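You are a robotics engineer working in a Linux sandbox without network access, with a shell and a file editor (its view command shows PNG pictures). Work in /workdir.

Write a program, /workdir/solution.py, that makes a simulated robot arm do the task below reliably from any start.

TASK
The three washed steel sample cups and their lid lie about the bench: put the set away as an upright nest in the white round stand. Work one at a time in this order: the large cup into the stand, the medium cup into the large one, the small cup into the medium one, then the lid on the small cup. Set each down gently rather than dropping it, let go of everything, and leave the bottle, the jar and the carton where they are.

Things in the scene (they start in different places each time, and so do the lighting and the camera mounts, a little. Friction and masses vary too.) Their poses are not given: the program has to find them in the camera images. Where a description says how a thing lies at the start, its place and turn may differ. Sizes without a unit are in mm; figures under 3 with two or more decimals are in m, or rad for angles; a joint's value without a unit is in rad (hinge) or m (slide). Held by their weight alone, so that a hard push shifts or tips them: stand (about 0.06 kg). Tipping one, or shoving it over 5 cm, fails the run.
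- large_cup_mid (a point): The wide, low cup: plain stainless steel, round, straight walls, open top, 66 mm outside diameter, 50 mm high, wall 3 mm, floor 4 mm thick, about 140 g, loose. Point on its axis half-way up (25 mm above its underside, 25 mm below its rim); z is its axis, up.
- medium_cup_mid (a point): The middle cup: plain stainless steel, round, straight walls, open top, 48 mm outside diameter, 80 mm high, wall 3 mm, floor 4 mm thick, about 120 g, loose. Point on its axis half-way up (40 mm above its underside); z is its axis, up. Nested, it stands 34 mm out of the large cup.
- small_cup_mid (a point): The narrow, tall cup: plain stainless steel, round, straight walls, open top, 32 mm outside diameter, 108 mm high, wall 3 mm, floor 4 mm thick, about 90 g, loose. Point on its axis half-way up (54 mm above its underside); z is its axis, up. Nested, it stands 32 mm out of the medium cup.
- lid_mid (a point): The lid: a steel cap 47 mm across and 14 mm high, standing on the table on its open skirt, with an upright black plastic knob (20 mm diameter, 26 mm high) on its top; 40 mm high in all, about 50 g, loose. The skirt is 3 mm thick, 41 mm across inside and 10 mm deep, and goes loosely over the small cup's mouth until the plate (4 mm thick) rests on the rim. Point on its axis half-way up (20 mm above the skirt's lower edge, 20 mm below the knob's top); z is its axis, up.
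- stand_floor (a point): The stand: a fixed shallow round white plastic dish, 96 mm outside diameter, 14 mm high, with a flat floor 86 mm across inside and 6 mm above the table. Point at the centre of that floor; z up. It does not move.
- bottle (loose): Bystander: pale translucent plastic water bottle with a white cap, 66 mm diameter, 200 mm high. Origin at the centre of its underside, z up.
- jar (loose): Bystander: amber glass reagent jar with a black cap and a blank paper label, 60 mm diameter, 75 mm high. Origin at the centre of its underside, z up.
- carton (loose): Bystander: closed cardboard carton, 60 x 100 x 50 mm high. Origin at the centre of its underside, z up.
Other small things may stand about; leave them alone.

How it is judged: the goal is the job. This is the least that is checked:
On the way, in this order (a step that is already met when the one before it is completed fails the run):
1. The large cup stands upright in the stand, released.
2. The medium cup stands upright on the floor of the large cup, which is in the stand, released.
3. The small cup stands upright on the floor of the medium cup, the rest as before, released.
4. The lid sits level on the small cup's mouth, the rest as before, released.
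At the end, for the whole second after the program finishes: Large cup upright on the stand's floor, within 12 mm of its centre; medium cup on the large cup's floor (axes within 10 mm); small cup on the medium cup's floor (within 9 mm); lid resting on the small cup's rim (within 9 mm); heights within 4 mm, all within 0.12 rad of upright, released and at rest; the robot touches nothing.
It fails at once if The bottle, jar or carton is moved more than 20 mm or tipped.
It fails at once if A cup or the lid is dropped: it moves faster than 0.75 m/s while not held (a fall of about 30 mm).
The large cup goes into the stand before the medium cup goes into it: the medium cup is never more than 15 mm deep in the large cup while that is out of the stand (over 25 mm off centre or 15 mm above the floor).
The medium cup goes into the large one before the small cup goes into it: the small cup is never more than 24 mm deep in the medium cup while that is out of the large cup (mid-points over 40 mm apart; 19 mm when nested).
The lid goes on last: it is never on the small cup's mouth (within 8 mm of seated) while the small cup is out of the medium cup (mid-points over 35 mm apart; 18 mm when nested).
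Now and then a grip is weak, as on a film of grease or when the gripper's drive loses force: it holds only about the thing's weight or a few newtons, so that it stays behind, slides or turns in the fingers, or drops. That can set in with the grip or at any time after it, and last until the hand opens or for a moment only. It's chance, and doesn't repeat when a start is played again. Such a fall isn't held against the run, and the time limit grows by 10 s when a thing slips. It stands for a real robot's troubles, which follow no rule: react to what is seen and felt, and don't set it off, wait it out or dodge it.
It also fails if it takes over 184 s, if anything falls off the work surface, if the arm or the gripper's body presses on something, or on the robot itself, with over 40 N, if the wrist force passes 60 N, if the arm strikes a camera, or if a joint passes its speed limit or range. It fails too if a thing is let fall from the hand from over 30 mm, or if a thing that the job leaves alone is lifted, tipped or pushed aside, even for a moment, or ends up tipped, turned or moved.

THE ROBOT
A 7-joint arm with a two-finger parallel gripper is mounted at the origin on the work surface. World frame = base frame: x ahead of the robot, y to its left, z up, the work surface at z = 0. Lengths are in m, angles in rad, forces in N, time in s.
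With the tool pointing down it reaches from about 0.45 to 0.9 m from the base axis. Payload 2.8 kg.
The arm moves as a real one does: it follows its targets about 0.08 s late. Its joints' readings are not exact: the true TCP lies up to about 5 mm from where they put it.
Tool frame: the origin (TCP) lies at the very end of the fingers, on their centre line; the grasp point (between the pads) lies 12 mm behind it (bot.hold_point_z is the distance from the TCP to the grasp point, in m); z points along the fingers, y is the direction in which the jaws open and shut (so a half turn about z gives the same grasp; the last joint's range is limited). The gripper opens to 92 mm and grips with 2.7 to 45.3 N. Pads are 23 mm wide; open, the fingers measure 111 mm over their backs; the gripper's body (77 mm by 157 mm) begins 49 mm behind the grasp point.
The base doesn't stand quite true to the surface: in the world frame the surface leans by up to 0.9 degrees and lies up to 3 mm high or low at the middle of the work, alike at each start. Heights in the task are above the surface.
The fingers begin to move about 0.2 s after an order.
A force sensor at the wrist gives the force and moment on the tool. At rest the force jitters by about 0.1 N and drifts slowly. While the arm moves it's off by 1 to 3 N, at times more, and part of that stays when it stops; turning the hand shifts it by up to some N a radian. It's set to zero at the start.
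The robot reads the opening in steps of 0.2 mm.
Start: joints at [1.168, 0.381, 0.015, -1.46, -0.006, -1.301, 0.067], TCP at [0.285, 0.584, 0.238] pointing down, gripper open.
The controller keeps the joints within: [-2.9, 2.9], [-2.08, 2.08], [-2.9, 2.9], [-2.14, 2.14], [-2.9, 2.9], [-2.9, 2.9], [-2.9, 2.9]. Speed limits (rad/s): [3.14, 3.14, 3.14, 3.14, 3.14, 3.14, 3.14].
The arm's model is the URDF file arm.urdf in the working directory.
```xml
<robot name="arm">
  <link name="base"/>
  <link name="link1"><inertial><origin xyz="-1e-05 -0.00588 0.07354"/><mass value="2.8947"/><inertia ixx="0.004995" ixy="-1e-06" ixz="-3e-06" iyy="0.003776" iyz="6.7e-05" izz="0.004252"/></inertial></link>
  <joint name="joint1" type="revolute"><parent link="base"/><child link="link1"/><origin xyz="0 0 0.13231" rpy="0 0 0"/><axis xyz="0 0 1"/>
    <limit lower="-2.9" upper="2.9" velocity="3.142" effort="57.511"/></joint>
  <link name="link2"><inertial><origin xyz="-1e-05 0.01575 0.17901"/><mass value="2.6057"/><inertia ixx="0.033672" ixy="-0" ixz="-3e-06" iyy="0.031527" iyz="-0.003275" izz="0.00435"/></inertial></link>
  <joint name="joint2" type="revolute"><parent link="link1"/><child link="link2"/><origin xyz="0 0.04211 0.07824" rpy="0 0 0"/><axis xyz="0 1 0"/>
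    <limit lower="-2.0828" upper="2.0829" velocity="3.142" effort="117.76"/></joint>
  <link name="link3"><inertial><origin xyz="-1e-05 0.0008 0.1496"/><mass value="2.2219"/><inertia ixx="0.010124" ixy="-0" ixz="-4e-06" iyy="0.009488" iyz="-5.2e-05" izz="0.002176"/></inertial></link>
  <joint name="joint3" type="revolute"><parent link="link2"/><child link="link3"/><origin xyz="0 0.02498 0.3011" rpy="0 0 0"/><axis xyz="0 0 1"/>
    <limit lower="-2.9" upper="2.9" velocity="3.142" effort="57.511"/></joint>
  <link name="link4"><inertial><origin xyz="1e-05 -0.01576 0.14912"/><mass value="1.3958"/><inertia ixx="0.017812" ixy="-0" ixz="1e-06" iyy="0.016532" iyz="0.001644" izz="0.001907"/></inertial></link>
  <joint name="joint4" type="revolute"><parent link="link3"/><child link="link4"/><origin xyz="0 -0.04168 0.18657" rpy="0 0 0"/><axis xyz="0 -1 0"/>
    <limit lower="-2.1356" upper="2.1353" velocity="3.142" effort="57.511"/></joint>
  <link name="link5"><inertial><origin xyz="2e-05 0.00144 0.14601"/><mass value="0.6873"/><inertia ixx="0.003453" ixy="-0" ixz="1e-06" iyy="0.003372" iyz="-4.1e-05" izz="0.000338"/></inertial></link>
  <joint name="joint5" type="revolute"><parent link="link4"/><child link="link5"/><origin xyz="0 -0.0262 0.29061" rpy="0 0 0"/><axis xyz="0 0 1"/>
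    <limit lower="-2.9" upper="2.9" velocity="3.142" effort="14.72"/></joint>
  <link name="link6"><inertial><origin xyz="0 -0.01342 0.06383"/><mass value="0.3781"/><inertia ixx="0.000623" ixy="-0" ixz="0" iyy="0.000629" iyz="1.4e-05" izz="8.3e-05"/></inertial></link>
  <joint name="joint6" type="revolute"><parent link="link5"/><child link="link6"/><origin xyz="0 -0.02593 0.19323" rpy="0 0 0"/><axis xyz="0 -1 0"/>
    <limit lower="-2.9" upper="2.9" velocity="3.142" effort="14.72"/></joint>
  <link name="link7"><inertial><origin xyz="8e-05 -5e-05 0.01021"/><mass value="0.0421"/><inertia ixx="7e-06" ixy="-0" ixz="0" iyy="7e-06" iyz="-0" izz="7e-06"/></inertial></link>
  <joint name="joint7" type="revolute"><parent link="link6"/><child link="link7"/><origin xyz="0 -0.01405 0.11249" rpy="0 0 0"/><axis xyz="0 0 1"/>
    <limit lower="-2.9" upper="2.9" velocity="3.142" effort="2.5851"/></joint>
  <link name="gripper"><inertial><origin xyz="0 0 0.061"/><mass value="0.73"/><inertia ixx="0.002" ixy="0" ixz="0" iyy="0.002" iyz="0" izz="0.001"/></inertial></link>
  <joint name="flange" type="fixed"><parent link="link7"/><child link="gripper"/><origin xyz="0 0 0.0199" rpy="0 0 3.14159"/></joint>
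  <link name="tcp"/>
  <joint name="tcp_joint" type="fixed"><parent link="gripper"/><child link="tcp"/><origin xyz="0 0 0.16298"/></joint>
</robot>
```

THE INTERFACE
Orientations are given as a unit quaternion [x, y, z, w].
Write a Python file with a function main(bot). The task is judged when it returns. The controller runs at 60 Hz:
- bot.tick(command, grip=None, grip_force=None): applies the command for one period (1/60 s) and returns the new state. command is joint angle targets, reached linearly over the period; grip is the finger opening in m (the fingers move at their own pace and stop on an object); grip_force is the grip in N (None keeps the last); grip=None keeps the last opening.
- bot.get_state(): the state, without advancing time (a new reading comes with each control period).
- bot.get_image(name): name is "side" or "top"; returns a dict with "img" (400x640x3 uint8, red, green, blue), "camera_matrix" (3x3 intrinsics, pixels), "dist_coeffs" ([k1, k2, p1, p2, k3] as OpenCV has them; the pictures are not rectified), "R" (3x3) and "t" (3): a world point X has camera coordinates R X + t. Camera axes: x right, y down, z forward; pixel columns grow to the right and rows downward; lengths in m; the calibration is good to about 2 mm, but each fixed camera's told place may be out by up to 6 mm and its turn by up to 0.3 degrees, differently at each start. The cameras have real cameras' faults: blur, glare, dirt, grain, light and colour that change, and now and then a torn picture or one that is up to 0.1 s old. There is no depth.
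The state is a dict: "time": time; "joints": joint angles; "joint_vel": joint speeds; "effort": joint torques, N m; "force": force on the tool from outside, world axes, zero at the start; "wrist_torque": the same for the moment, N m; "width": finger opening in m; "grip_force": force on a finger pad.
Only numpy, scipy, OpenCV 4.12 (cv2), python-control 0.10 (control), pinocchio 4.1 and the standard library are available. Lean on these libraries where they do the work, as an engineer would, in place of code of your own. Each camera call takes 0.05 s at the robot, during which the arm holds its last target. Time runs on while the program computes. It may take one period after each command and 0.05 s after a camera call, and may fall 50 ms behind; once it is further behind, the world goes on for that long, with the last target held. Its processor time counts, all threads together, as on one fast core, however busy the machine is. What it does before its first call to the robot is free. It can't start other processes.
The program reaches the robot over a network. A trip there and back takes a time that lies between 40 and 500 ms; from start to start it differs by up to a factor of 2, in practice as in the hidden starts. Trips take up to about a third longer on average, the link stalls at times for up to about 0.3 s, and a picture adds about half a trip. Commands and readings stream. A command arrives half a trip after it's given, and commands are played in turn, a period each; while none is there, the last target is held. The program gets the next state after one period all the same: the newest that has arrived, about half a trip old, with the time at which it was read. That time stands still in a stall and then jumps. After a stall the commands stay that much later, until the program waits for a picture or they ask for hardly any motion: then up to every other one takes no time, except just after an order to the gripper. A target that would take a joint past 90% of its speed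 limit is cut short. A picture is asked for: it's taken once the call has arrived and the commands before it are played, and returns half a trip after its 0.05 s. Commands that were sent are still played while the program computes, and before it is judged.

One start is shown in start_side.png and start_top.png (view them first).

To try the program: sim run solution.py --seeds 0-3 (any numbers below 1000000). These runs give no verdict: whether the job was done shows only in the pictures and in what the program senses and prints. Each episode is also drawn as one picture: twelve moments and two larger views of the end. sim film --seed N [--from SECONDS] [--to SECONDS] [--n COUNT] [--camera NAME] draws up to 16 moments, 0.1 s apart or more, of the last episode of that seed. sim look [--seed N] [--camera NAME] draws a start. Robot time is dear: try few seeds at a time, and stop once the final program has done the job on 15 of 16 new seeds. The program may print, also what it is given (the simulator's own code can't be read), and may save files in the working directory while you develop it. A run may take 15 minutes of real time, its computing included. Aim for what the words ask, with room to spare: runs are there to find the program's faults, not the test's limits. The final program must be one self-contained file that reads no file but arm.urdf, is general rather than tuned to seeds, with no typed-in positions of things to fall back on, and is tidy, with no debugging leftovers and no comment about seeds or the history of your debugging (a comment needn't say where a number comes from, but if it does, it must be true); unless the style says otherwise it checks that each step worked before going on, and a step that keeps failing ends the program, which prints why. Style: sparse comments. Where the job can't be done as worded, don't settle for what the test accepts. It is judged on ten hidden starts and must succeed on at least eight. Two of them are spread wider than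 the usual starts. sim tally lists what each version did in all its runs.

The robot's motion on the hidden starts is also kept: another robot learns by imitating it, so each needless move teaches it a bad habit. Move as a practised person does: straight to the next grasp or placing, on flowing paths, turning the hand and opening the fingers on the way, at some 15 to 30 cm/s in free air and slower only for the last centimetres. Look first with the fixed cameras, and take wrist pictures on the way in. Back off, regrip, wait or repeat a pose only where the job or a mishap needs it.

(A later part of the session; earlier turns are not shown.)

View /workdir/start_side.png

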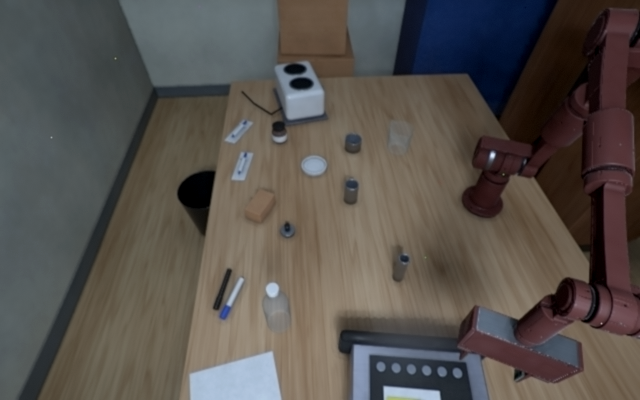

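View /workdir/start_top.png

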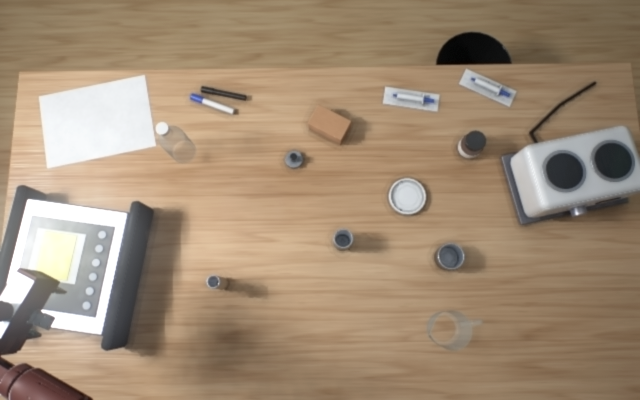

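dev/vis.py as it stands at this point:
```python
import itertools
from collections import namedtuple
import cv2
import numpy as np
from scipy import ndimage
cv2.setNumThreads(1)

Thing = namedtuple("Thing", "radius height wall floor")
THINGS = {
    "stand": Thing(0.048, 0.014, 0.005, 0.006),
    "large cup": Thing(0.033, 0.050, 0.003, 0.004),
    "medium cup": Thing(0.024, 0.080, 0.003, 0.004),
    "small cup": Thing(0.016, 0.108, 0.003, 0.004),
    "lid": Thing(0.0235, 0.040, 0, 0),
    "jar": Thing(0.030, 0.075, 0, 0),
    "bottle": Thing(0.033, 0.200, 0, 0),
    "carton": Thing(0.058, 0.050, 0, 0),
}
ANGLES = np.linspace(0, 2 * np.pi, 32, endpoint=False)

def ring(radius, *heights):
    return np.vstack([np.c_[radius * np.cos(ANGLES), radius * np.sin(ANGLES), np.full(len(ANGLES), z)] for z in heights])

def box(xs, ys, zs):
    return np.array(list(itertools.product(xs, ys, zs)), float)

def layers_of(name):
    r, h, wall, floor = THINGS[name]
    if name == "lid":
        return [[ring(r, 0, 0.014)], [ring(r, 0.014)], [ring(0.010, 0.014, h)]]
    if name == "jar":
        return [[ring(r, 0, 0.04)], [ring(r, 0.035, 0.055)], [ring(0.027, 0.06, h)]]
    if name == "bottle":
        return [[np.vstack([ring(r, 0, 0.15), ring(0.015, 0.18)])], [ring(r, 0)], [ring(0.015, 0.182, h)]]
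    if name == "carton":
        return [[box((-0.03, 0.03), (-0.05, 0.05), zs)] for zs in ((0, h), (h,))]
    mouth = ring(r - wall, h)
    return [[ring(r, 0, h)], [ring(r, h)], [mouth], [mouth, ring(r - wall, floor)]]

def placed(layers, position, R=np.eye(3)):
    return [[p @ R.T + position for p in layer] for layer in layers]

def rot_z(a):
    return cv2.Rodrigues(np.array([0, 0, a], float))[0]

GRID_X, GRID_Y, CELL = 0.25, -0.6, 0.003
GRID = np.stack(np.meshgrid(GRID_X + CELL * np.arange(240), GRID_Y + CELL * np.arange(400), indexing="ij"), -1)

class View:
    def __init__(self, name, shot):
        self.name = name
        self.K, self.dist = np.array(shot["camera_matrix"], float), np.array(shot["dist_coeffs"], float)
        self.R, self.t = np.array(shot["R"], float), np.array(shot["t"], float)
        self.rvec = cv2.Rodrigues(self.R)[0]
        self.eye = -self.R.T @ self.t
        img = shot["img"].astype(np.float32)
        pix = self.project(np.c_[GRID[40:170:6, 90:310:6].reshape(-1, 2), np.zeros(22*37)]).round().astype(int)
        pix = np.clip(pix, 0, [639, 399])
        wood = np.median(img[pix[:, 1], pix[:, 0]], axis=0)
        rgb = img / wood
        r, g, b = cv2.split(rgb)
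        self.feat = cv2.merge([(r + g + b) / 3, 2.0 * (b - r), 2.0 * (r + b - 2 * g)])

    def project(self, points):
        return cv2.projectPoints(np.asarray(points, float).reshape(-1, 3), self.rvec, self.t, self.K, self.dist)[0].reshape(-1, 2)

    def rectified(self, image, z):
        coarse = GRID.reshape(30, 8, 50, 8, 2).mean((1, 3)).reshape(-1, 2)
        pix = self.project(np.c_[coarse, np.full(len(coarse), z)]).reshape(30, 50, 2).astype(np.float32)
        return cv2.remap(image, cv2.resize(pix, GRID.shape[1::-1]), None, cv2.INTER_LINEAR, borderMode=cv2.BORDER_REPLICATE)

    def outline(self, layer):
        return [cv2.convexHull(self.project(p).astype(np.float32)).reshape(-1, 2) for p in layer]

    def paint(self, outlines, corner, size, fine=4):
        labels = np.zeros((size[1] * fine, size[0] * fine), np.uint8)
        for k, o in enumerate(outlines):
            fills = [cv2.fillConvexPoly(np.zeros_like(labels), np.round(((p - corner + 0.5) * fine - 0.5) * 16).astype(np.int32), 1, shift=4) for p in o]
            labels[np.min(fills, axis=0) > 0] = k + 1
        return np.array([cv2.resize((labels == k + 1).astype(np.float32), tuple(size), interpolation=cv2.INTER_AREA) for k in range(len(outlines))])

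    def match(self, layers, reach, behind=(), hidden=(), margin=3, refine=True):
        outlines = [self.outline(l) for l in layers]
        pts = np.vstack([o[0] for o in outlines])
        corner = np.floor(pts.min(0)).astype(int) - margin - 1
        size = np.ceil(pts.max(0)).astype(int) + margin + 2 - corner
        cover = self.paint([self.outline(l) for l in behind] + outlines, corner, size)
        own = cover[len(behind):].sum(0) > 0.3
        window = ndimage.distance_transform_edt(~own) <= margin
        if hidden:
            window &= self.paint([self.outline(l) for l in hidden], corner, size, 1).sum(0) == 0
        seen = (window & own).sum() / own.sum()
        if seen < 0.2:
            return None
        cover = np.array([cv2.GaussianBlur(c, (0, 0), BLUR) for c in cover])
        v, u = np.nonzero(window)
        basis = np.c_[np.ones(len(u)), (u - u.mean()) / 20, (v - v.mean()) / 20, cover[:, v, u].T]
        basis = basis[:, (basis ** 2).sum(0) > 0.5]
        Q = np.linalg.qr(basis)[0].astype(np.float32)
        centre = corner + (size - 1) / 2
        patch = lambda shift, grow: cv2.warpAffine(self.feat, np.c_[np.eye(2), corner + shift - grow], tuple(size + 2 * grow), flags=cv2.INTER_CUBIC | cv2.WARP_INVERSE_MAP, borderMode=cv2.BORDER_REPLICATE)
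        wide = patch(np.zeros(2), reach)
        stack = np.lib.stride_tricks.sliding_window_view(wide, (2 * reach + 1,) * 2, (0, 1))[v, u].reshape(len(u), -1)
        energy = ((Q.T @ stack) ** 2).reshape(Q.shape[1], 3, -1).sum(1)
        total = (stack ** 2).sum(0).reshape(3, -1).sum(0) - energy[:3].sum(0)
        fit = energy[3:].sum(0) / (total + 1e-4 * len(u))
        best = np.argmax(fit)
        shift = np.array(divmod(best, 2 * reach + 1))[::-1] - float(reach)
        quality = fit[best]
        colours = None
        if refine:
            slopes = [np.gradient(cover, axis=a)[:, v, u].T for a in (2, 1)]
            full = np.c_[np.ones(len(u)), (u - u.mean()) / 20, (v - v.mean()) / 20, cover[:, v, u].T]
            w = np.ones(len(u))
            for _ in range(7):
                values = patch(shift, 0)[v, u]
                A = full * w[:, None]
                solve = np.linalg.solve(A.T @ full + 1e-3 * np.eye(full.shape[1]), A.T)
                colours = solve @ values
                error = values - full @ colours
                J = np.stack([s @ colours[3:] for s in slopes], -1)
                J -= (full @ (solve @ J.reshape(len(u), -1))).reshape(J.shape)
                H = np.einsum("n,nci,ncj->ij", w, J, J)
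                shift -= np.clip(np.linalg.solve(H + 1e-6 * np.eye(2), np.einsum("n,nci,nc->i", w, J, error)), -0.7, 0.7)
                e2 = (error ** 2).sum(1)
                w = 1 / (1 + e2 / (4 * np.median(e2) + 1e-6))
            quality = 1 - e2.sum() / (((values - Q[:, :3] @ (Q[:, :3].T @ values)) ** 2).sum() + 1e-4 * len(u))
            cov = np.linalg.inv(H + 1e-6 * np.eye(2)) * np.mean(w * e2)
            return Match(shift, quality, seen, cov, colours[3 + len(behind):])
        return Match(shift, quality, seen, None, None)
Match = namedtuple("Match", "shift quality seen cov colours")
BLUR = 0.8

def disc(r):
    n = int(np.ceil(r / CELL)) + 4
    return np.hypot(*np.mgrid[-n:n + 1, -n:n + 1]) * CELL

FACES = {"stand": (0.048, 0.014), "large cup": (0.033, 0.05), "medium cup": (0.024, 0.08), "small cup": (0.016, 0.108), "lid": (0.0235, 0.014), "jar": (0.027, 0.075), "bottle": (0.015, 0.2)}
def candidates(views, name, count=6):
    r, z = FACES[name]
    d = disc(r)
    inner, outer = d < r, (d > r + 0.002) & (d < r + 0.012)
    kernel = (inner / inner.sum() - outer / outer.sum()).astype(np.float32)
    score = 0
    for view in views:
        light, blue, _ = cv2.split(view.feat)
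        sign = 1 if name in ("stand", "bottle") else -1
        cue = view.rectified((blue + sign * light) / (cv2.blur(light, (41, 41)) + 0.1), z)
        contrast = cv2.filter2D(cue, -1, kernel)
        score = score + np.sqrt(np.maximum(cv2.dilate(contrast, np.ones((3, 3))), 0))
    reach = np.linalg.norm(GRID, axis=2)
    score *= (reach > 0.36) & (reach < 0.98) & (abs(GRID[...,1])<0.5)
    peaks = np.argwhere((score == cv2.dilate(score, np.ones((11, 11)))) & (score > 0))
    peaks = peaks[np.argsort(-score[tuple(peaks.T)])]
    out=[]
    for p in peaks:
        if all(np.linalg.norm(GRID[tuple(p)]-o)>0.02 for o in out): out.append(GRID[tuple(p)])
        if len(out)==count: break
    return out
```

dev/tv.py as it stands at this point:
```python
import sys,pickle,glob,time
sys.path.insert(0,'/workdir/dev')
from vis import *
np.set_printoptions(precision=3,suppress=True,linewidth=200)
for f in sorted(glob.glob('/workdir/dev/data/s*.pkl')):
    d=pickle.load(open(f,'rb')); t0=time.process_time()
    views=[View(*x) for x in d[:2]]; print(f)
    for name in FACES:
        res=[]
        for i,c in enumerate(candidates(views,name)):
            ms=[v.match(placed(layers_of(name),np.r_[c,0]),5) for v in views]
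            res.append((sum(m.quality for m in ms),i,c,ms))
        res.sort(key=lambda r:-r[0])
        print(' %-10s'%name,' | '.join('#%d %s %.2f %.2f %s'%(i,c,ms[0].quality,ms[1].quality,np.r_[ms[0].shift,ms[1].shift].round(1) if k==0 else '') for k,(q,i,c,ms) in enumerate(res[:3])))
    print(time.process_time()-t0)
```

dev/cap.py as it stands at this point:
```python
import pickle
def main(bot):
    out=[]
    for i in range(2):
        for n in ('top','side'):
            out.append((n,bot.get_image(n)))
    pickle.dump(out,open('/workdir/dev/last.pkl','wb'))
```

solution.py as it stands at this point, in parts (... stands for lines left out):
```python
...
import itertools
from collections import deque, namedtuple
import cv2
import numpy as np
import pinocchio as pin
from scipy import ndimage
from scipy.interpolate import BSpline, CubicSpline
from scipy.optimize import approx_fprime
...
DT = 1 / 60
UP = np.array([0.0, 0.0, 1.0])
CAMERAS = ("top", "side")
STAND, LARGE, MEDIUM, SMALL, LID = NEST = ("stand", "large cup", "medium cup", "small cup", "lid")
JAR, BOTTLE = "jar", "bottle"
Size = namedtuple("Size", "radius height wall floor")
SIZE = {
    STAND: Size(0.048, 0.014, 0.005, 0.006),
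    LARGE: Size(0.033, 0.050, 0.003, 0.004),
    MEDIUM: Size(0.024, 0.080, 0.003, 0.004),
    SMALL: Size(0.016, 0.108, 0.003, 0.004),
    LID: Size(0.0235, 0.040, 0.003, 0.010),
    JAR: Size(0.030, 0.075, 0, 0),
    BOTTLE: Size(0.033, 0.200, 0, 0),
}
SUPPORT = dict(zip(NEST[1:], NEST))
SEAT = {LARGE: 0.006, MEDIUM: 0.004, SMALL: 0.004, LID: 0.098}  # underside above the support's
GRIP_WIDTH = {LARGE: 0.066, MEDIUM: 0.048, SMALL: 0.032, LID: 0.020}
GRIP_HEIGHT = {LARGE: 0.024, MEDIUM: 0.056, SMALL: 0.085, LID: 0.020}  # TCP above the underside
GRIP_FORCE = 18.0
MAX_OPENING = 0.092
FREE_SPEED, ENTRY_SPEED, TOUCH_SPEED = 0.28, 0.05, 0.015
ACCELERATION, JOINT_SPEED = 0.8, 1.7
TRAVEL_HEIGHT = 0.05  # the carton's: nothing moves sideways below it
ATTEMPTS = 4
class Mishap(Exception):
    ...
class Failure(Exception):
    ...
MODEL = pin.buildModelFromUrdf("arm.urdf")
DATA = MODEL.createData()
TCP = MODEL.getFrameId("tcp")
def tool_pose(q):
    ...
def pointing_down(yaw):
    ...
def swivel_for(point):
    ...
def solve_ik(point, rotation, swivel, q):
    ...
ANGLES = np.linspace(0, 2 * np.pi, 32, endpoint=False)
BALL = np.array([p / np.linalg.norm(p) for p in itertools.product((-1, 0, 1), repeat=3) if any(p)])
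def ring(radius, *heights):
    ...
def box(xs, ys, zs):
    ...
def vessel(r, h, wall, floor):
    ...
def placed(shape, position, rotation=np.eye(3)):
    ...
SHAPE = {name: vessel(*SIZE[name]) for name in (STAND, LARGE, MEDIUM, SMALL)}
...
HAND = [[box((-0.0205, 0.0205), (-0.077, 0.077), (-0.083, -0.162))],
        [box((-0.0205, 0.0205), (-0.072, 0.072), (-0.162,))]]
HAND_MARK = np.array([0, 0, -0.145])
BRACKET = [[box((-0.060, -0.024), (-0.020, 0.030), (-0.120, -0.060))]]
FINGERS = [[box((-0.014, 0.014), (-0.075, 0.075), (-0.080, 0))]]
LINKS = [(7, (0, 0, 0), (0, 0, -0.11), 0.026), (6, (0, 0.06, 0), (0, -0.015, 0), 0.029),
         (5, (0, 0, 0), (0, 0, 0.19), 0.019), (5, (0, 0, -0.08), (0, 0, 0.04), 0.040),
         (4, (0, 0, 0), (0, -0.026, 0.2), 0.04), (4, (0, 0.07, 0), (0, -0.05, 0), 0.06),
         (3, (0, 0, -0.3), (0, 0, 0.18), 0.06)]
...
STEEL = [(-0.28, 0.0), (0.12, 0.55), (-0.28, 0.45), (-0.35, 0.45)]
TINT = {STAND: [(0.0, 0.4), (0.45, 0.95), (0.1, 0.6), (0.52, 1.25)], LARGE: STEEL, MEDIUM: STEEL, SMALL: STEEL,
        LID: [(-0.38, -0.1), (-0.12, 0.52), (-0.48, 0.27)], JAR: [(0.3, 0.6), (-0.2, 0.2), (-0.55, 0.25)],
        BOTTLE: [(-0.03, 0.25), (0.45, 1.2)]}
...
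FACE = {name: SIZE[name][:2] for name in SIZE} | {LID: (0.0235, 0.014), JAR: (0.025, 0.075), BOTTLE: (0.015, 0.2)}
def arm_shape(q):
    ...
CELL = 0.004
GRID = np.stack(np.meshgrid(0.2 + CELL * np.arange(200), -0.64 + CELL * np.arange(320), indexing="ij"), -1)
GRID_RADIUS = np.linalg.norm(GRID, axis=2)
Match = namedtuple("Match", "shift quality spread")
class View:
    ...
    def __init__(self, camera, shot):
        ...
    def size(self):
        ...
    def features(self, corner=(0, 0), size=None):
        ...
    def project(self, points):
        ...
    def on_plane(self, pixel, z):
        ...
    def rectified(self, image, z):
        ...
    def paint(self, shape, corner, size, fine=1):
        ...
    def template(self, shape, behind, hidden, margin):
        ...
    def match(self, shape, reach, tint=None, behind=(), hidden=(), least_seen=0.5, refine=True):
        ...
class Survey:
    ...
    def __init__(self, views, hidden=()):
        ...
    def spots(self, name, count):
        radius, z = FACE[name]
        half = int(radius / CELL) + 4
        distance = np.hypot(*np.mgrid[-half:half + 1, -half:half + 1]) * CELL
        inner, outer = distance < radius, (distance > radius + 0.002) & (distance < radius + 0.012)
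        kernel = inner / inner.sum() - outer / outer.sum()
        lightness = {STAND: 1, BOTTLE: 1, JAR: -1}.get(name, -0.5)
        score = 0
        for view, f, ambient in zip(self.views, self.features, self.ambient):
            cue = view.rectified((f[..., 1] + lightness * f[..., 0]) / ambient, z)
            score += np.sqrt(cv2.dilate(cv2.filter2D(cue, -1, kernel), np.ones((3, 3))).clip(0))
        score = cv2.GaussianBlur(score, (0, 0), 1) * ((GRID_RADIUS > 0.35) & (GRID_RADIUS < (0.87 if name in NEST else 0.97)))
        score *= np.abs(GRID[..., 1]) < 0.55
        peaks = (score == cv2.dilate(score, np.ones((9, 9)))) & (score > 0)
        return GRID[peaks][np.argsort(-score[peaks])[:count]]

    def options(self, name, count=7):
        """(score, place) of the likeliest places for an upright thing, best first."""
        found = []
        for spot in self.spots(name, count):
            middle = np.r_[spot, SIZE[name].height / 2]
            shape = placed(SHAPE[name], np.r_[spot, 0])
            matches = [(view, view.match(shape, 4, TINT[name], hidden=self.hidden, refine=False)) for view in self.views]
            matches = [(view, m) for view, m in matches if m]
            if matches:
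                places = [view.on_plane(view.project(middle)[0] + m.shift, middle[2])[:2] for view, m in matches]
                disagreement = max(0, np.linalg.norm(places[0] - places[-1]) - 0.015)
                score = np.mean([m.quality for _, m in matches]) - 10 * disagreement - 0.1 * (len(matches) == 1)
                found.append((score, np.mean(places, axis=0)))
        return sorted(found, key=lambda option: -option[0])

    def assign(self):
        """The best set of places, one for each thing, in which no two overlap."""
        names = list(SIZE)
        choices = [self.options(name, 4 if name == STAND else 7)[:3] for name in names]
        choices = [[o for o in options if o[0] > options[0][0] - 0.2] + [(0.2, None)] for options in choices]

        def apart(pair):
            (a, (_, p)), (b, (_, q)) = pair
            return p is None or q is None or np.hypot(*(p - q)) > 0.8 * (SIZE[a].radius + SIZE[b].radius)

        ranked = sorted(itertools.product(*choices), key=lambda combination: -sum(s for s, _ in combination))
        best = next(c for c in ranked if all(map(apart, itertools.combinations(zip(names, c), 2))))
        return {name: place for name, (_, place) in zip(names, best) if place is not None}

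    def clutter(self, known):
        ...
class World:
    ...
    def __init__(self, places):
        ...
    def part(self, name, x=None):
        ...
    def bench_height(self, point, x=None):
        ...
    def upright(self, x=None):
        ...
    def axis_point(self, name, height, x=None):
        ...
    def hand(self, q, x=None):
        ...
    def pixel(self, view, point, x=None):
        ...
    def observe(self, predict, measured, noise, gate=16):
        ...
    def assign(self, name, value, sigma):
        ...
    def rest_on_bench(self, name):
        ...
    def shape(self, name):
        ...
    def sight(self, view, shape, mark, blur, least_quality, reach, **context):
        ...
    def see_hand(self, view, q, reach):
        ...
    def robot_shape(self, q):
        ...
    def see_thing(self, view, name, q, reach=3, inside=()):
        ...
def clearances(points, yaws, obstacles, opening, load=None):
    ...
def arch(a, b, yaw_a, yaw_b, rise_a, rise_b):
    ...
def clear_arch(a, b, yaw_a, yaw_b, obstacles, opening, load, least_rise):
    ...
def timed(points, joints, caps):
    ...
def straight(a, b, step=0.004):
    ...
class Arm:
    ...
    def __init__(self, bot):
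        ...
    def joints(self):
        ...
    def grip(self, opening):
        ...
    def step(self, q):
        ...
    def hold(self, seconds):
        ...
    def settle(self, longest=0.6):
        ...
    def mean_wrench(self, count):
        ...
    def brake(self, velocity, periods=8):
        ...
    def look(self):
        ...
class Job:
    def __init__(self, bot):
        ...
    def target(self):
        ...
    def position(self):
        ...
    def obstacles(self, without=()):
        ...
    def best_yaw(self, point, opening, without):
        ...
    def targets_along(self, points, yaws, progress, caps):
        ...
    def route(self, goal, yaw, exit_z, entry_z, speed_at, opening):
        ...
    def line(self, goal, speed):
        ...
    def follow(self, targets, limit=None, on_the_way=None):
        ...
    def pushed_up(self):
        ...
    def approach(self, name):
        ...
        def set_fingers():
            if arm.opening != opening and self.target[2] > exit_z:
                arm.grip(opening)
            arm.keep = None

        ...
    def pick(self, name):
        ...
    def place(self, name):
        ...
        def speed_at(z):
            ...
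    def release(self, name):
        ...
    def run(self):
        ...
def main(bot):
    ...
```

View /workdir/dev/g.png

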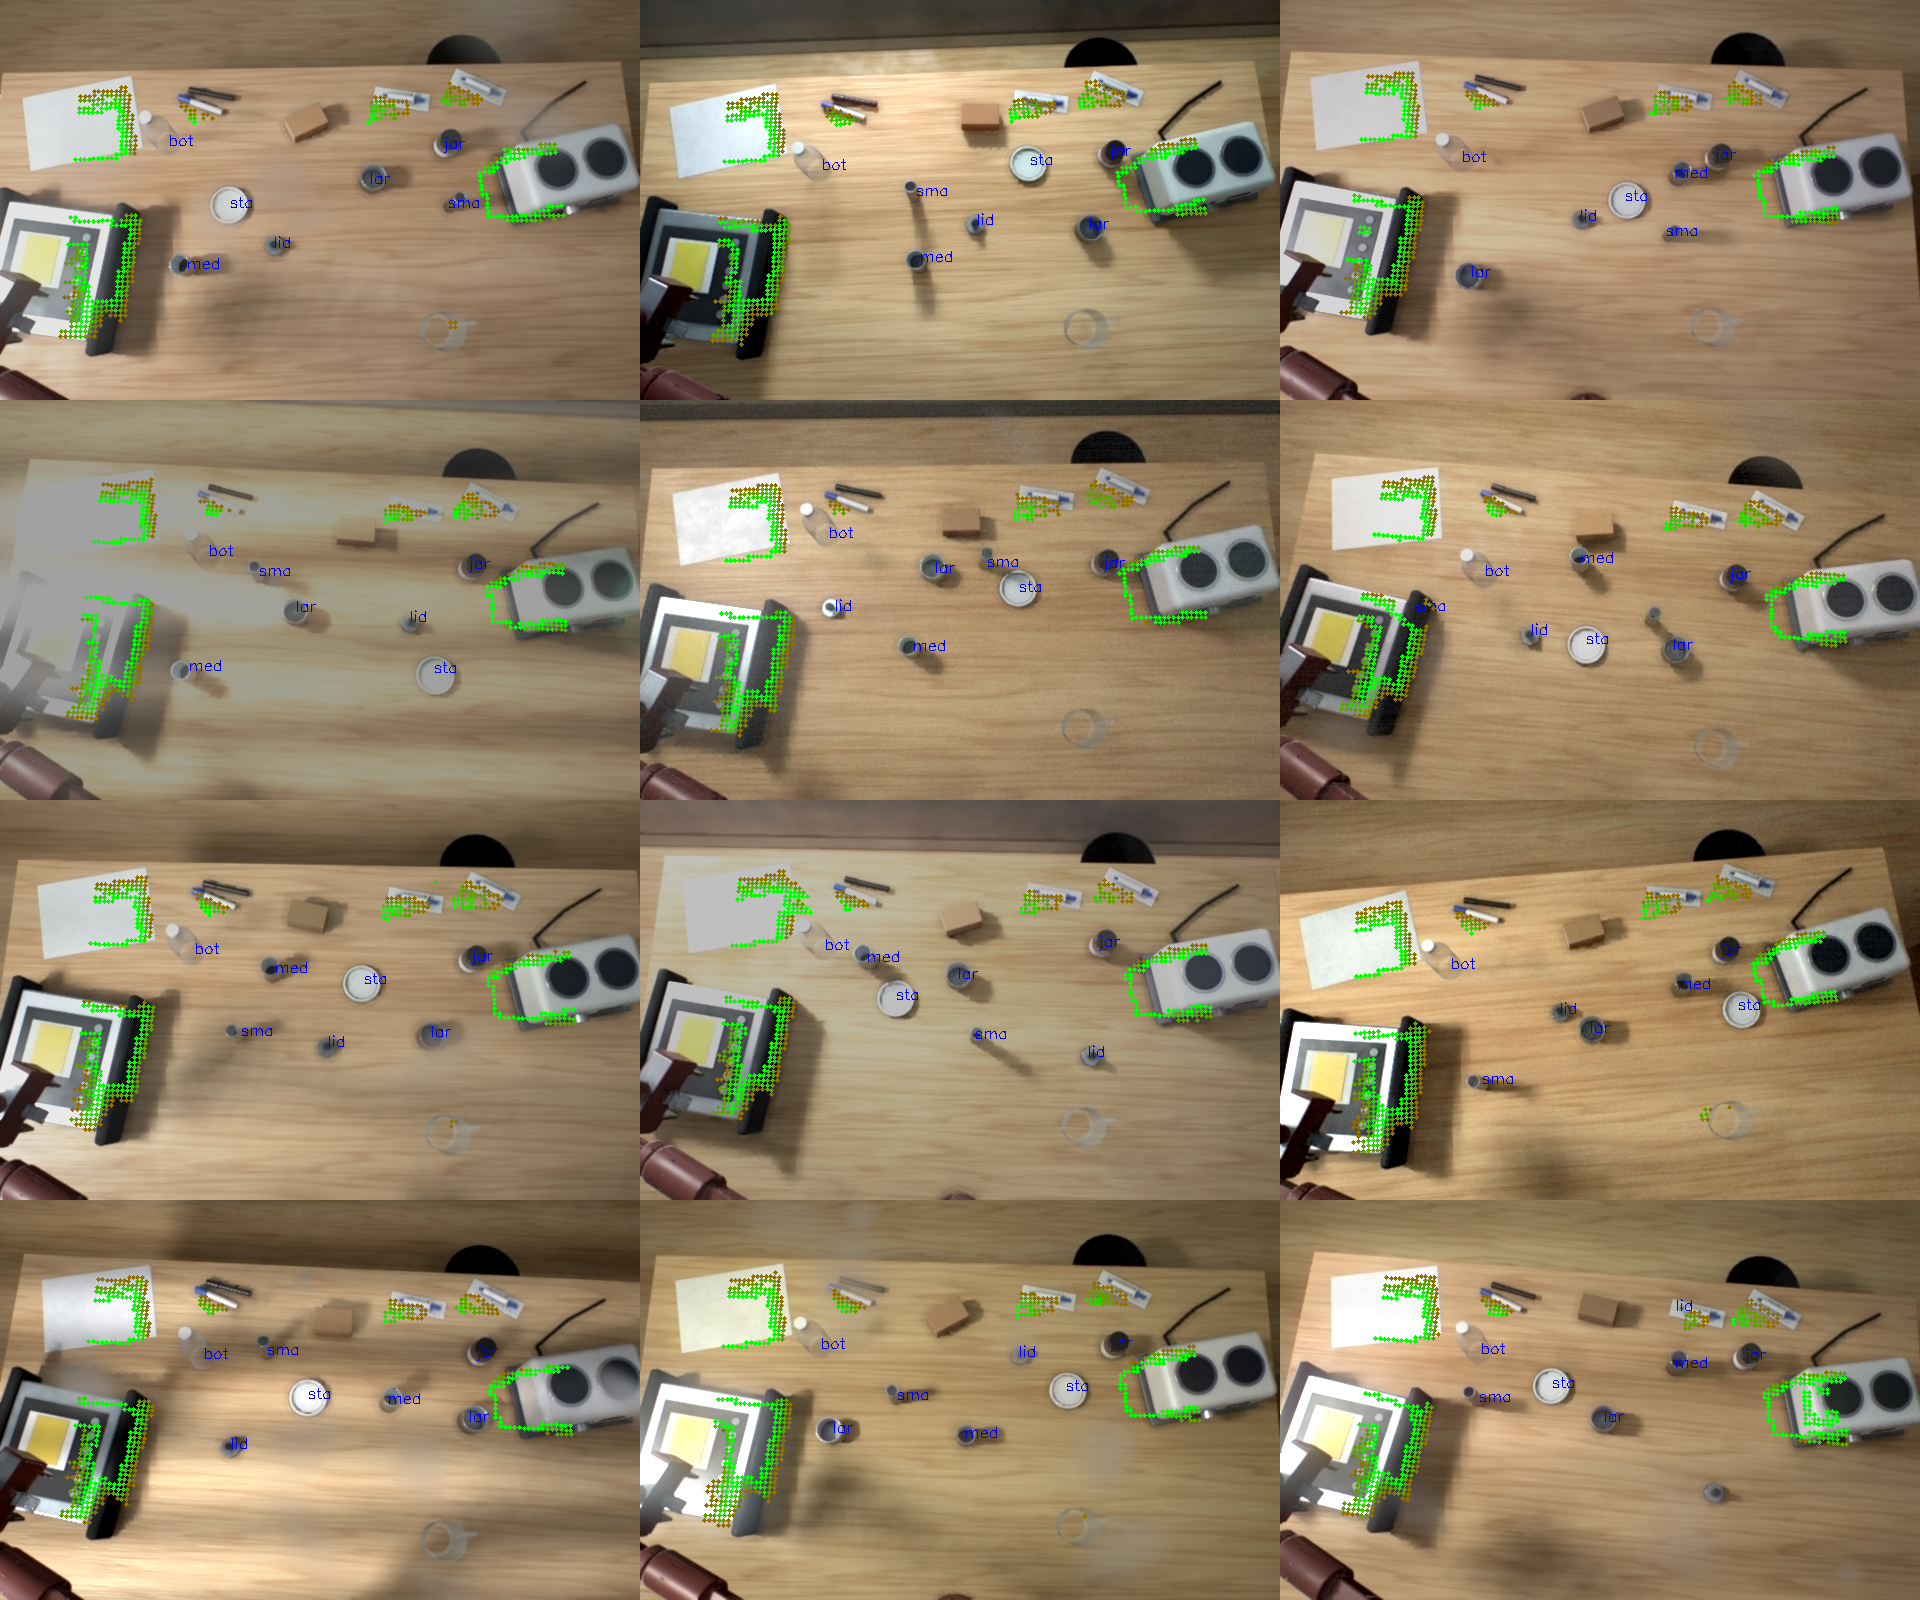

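```bash
cd /workdir; python - <<'E'
s=open('solution.py').read()
a=s.index('        half = int(radius / CELL) + 4'); b=s.index('        score = cv2.GaussianBlur(score')
s=s[:a]+'''        half = int(radius / CELL) + 4
        distance = np.hypot(*np.mgrid[-half:half + 1, -half:half + 1]) * CELL
        inside, around = distance < radius - 0.002, np.uint8(np.abs(distance - radius - 0.011) < CELL / 2)
        lightness = {STAND: 1, BOTTLE: 1, JAR: -1}.get(name, -0.3)
        score = 0
        for view, f, ambient in zip(self.views, self.features, self.ambient):
            cue = view.rectified((f[..., 1] + lightness * f[..., 0]) / ambient, z)
            surround = cv2.filter2D(cue, -1, around / around.sum()) + cv2.dilate(cv2.blur(cue, (3, 3)), around)
            contrast = cv2.filter2D(cue, -1, inside / inside.sum()) - surround / 2
            score += np.sqrt(cv2.dilate(contrast, np.ones((4, 4))).clip(0))
'''+s[b:]
s=s.replace("cv2.dilate(contrast, np.ones((4, 4)))","cv2.dilate(contrast, np.ones((3, 3)))")
open('solution.py','w').write(s)
E
cat > dev/tr.py <<'E'
import sys,pickle,glob,time
sys.path.insert(0,'/workdir')
from solution import *
for f in sorted(glob.glob('/workdir/dev/data/s*.pkl')):
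  d=pickle.load(open(f,'rb'))
  for k in (0,2):
    S=Survey([View(*x) for x in d[k:k+2]]); out=[]
    for n in SIZE:
        o=S.options(n,16); sp=S.spots(n,16); out.append('%s #%d %.2f/%.2f'%(n[:3],np.argmin(np.linalg.norm(sp-o[0][1],axis=1)),o[0][0],o[1][0]))
    print(f[-7:],' '.join(out))
E
python dev/tr.py
```

```text
/s0.pkl sta #0 0.89/0.44 lar #0 0.76/0.49 med #0 0.66/0.46 sma #5 0.55/0.39 lid #0 0.79/0.45 jar #1 0.79/0.39 bot #0 0.57/0.28
/s0.pkl sta #0 0.89/0.44 lar #0 0.76/0.49 med #0 0.66/0.46 sma #5 0.55/0.39 lid #0 0.79/0.45 jar #1 0.79/0.39 bot #0 0.57/0.28
/s1.pkl sta #0 0.85/0.34 lar #0 0.74/0.44 med #0 0.71/0.47 sma #1 0.63/0.40 lid #0 0.75/0.46 jar #2 0.62/0.46 bot #1 0.63/0.25
/s1.pkl sta #0 0.85/0.34 lar #0 0.74/0.44 med #0 0.71/0.47 sma #1 0.62/0.40 lid #0 0.75/0.46 jar #2 0.63/0.46 bot #1 0.62/0.25
s10.pkl sta #0 0.88/0.49 lar #0 0.75/0.40 med #0 0.65/0.51 sma #6 0.64/0.43 lid #0 0.75/0.48 jar #1 0.72/0.51 bot #0 0.77/0.20
s10.pkl sta #0 0.88/0.49 lar #0 0.75/0.40 med #0 0.66/0.51 sma #5 0.64/0.42 lid #0 0.76/0.48 jar #1 0.72/0.51 bot #0 0.77/0.20
s11.pkl sta #0 0.89/0.49 lar #0 0.66/0.36 med #0 0.63/0.43 sma #0 0.60/0.40 lid #1 0.72/0.50 jar #1 0.74/0.39 bot #0 0.58/0.30
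s11.pkl sta #0 0.89/0.49 lar #0 0.66/0.37 med #0 0.63/0.44 sma #0 0.61/0.39 lid #1 0.72/0.50 jar #1 0.74/0.39 bot #0 0.57/0.30
s13.pkl sta #0 0.83/0.39 lar #0 0.66/0.50 med #0 0.74/0.42 sma #4 0.56/0.43 lid #0 0.72/0.46 jar #3 0.66/0.40 bot #0 0.65/0.24
s13.pkl sta #0 0.83/0.41 lar #0 0.66/0.50 med #0 0.74/0.42 sma #6 0.55/0.42 lid #0 0.71/0.47 jar #3 0.64/0.40 bot #0 0.65/0.24
s16.pkl sta #0 0.88/0.45 lar #0 0.65/0.39 med #0 0.58/0.45 sma #3 0.61/0.46 lid #0 0.75/0.46 jar #1 0.71/0.36 bot #0 0.76/0.27
s16.pkl sta #0 0.87/0.41 lar #0 0.64/0.38 med #0 0.58/0.43 sma #2 0.61/0.46 lid #0 0.73/0.45 jar #1 0.71/0.35 bot #0 0.76/0.28
s17.pkl sta #0 0.88/0.39 lar #0 0.72/0.49 med #0 0.68/0.50 sma #0 0.59/0.36 lid #0 0.76/0.47 jar #2 0.72/0.42 bot #0 0.74/0.24
s17.pkl sta #0 0.87/0.39 lar #0 0.71/0.51 med #0 0.69/0.50 sma #0 0.60/0.38 lid #0 0.77/0.47 jar #2 0.72/0.37 bot #0 0.73/0.24
s18.pkl sta #0 0.83/0.42 lar #0 0.74/0.45 med #0 0.69/0.50 sma #0 0.62/0.31 lid #0 0.73/0.47 jar #1 0.73/0.46 bot #1 0.49/0.27
s18.pkl sta #0 0.83/0.43 lar #0 0.75/0.45 med #0 0.69/0.50 sma #0 0.62/0.31 lid #0 0.73/0.47 jar #1 0.73/0.46 bot #1 0.49/0.27
/s2.pkl sta #0 0.89/0.49 lar #0 0.70/0.47 med #1 0.61/0.44 sma #0 0.56/0.40 lid #0 0.77/0.45 jar #3 0.68/0.44 bot #0 0.63/0.32
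/s2.pkl sta #0 0.88/0.50 lar #0 0.69/0.47 med #1 0.62/0.43 sma #0 0.56/0.40 lid #0 0.77/0.45 jar #3 0.67/0.44 bot #0 0.62/0.32
s22.pkl sta #0 0.87/0.38 lar #0 0.75/0.49 med #0 0.74/0.50 sma #0 0.66/0.39 lid #0 0.73/0.47 jar #1 0.76/0.43 bot #0 0.71/0.24
s22.pkl sta #0 0.87/0.39 lar #0 0.76/0.50 med #0 0.75/0.52 sma #0 0.68/0.34 lid #0 0.74/0.47 jar #1 0.77/0.44 bot #0 0.72/0.21
s23.pkl sta #0 0.90/0.45 lar #0 0.59/0.45 med #0 0.70/0.45 sma #0 0.62/0.34 lid #1 0.68/0.46 jar #3 0.74/0.44 bot #0 0.65/0.27
s23.pkl sta #0 0.89/0.45 lar #0 0.59/0.45 med #0 0.70/0.44 sma #0 0.62/0.33 lid #1 0.68/0.45 jar #3 0.74/0.44 bot #0 0.66/0.27
/s4.pkl sta #0 0.87/0.43 lar #0 0.63/0.41 med #0 0.57/0.46 sma #0 0.51/0.36 lid #3 0.61/0.46 jar #2 0.71/0.42 bot #0 0.75/0.29
/s4.pkl sta #0 0.87/0.42 lar #0 0.63/0.41 med #0 0.57/0.45 sma #0 0.51/0.37 lid #2 0.61/0.47 jar #3 0.70/0.42 bot #0 0.76/0.28
/s8.pkl sta #0 0.85/0.42 lar #0 0.62/0.43 med #0 0.57/0.37 sma #1 0.53/0.41 lid #0 0.70/0.46 jar #2 0.63/0.34 bot #0 0.71/0.24
/s8.pkl sta #0 0.85/0.43 lar #0 0.62/0.41 med #0 0.58/0.36 sma #1 0.51/0.41 lid #0 0.68/0.46 jar #2 0.62/0.34 bot #0 0.71/0.25
```

```bash
cd /workdir; python - <<'E'
s=open('solution.py').read()
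s=s.replace("def options(self, name, count=7):","def options(self, name):").replace("self.spots(name, count):","self.spots(name, 12 if name in (SMALL, LID) else 6):").replace("self.options(name, 4 if name == STAND else 7)[:3]","self.options(name)[:3]")
s=s.replace("            arm.keep = None\n","")
open('solution.py','w').write(s)
E
cat > dev/wrap.py <<'E'
import sys,pickle,time,traceback
import numpy as np
sys.path.insert(0,'/workdir')
import solution as S
np.set_printoptions(precision=2,suppress=True,linewidth=200)
class Rec:
    def __init__(s,bot): s.bot=bot; s.log=[]; s.pics=[]; s.hold_point_z=bot.hold_point_z
    def get_state(s): return s.bot.get_state()
    def tick(s,q,grip=None,grip_force=None):
        st=s.bot.tick(q,grip=grip,grip_force=grip_force); s.log.append((np.array(q),grip,st)); return st
    def get_image(s,n):
        d=s.bot.get_image(n); s.pics.append((n,d,s.bot.get_state())); return d
def main(bot):
    r=Rec(bot); ev=[]
    now=lambda:r.log[-1][2]['time'] if r.log else 0
    def spy(cls,name,show):
        f=getattr(cls,name)
        def g(self,*a,**k):
            out=f(self,*a,**k); ev.append((now(),len(r.pics),name,show(self,a,out))); return out
        setattr(cls,name,g)
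    last={}
    m0=S.View.match
    def m(self,*a,**k):
        last['m']=m0(self,*a,**k); return last['m']
    S.View.match=m
    fm=lambda o:(o,)+((last['m'].shift.round(2),round(float(last['m'].quality),2)) if last['m'] else ())
    spy(S.World,'see_hand',lambda s,a,o:(a[0].camera,)+fm(o))
    spy(S.World,'see_thing',lambda s,a,o:(a[0].camera,a[1])+fm(o))
    spy(S.Job,'release',lambda s,a,o:(a[0],{n:(s.world.part(n)*1e3).round(1) for n in S.NEST},s.world.part('bench')*1e3,s.world.part('joints')*1e3))
    try: S.main(r)
    except Exception: print(traceback.format_exc())
    pickle.dump((r.log,r.pics,ev),open('/workdir/dev/last.pkl','wb'))
E
cat > dev/go.sh <<'E'
cd /workdir; mkdir -p dev/runs
for s in "$@"; do sim run dev/wrap.py --seeds $s | grep -v '^1 run'; mv dev/last.pkl dev/runs/r$s.pkl; done
E
cat > dev/pl.py <<'E'
import sys,pickle; sys.path.insert(0,'/workdir')
from solution import *
import matplotlib; matplotlib.use('Agg'); import matplotlib.pyplot as plt
np.set_printoptions(precision=2,suppress=True,linewidth=200)
log,pics,ev=pickle.load(open(f'/workdir/dev/runs/r{sys.argv[1]}.pkl','rb'))
if len(sys.argv)>2: log=[l for l in log if float(sys.argv[2])<l[2]['time']<float(sys.argv[3])]
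else:
    for e in ev: print(*e)
t=np.array([s['time'] for q,g,s in log]); fig,a=plt.subplots(7,1,figsize=(16,13),sharex=True)
C=np.array([tool_pose(q).translation for q,g,s in log]);P=np.array([tool_pose(s['joints']).translation for q,g,s in log])
a[0].plot(t,P[:,2]);a[0].plot(t,C[:,2]);a[1].plot(t,(P-C)*1e3);a[1].set_ylim(-5,5);a[2].plot(t,[s['force'] for q,g,s in log]);a[3].plot(t,[s['wrist_torque'] for q,g,s in log]);a[4].plot(t,[s['width'] for q,g,s in log]);a[5].plot(t,[s['grip_force'] for q,g,s in log]);a[6].plot(t[1:],np.linalg.norm(np.diff(P,axis=0),axis=1)/np.maximum(np.diff(t),1/60))
for x in a:x.grid()
plt.tight_layout();plt.savefig('/workdir/dev/p.png')
E
bash dev/go.sh 0; python dev/pl.py 0
```

View /workdir/dev/p.png

```text
seed 0: ran (7.97 s, 0.29 s of it while the program computed)
  peaks (forces smoothed over 0.04 s; joint_speed as a share of its limit): {'wrist_N': 1.97, 'joint_speed': 0.33}
  printed:
    Stopped: the large cup slipped out of the fingers
seed 0 drawn, picture: /workdir/pics/film_15_0.png
0 2 see_thing ('top', 'stand', True, array([ 0.23, -1.04]), 0.84)
0 2 see_thing ('side', 'stand', True, array([2.22, 0.01]), 0.93)
0 2 see_thing ('top', 'large cup', True, array([ 1.03, -0.26]), 0.79)
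0 2 see_thing ('side', 'large cup', True, array([0.01, 0.88]), 0.72)
0 2 see_thing ('top', 'medium cup', True, array([0.23, 0.06]), 0.64)
0 2 see_thing ('side', 'medium cup', True, array([-0.01,  0.69]), 0.67)
0 2 see_thing ('top', 'small cup', True, array([0.68, 0.63]), 0.73)
0 2 see_thing ('side', 'small cup', True, array([-0.56, -0.16]), 0.36)
0 2 see_thing ('top', 'lid', True, array([0.18, 0.04]), 0.83)
0 2 see_thing ('side', 'lid', True, array([ 0.2 , -0.18]), 0.77)
4.3083 4 see_hand ('top', None)
4.3083 4 see_hand ('side', True, array([0.08, 0.31]), 0.7)
5.6333 6 see_hand ('top', None)
5.6333 6 see_thing ('top', 'stand', True, array([-0.1 , -0.03]), 0.84)
5.6333 6 see_hand ('side', True, array([-0.  ,  0.11]), 0.7)
5.6333 6 see_thing ('side', 'stand', True, array([ 0.09, -0.13]), 0.93)
```

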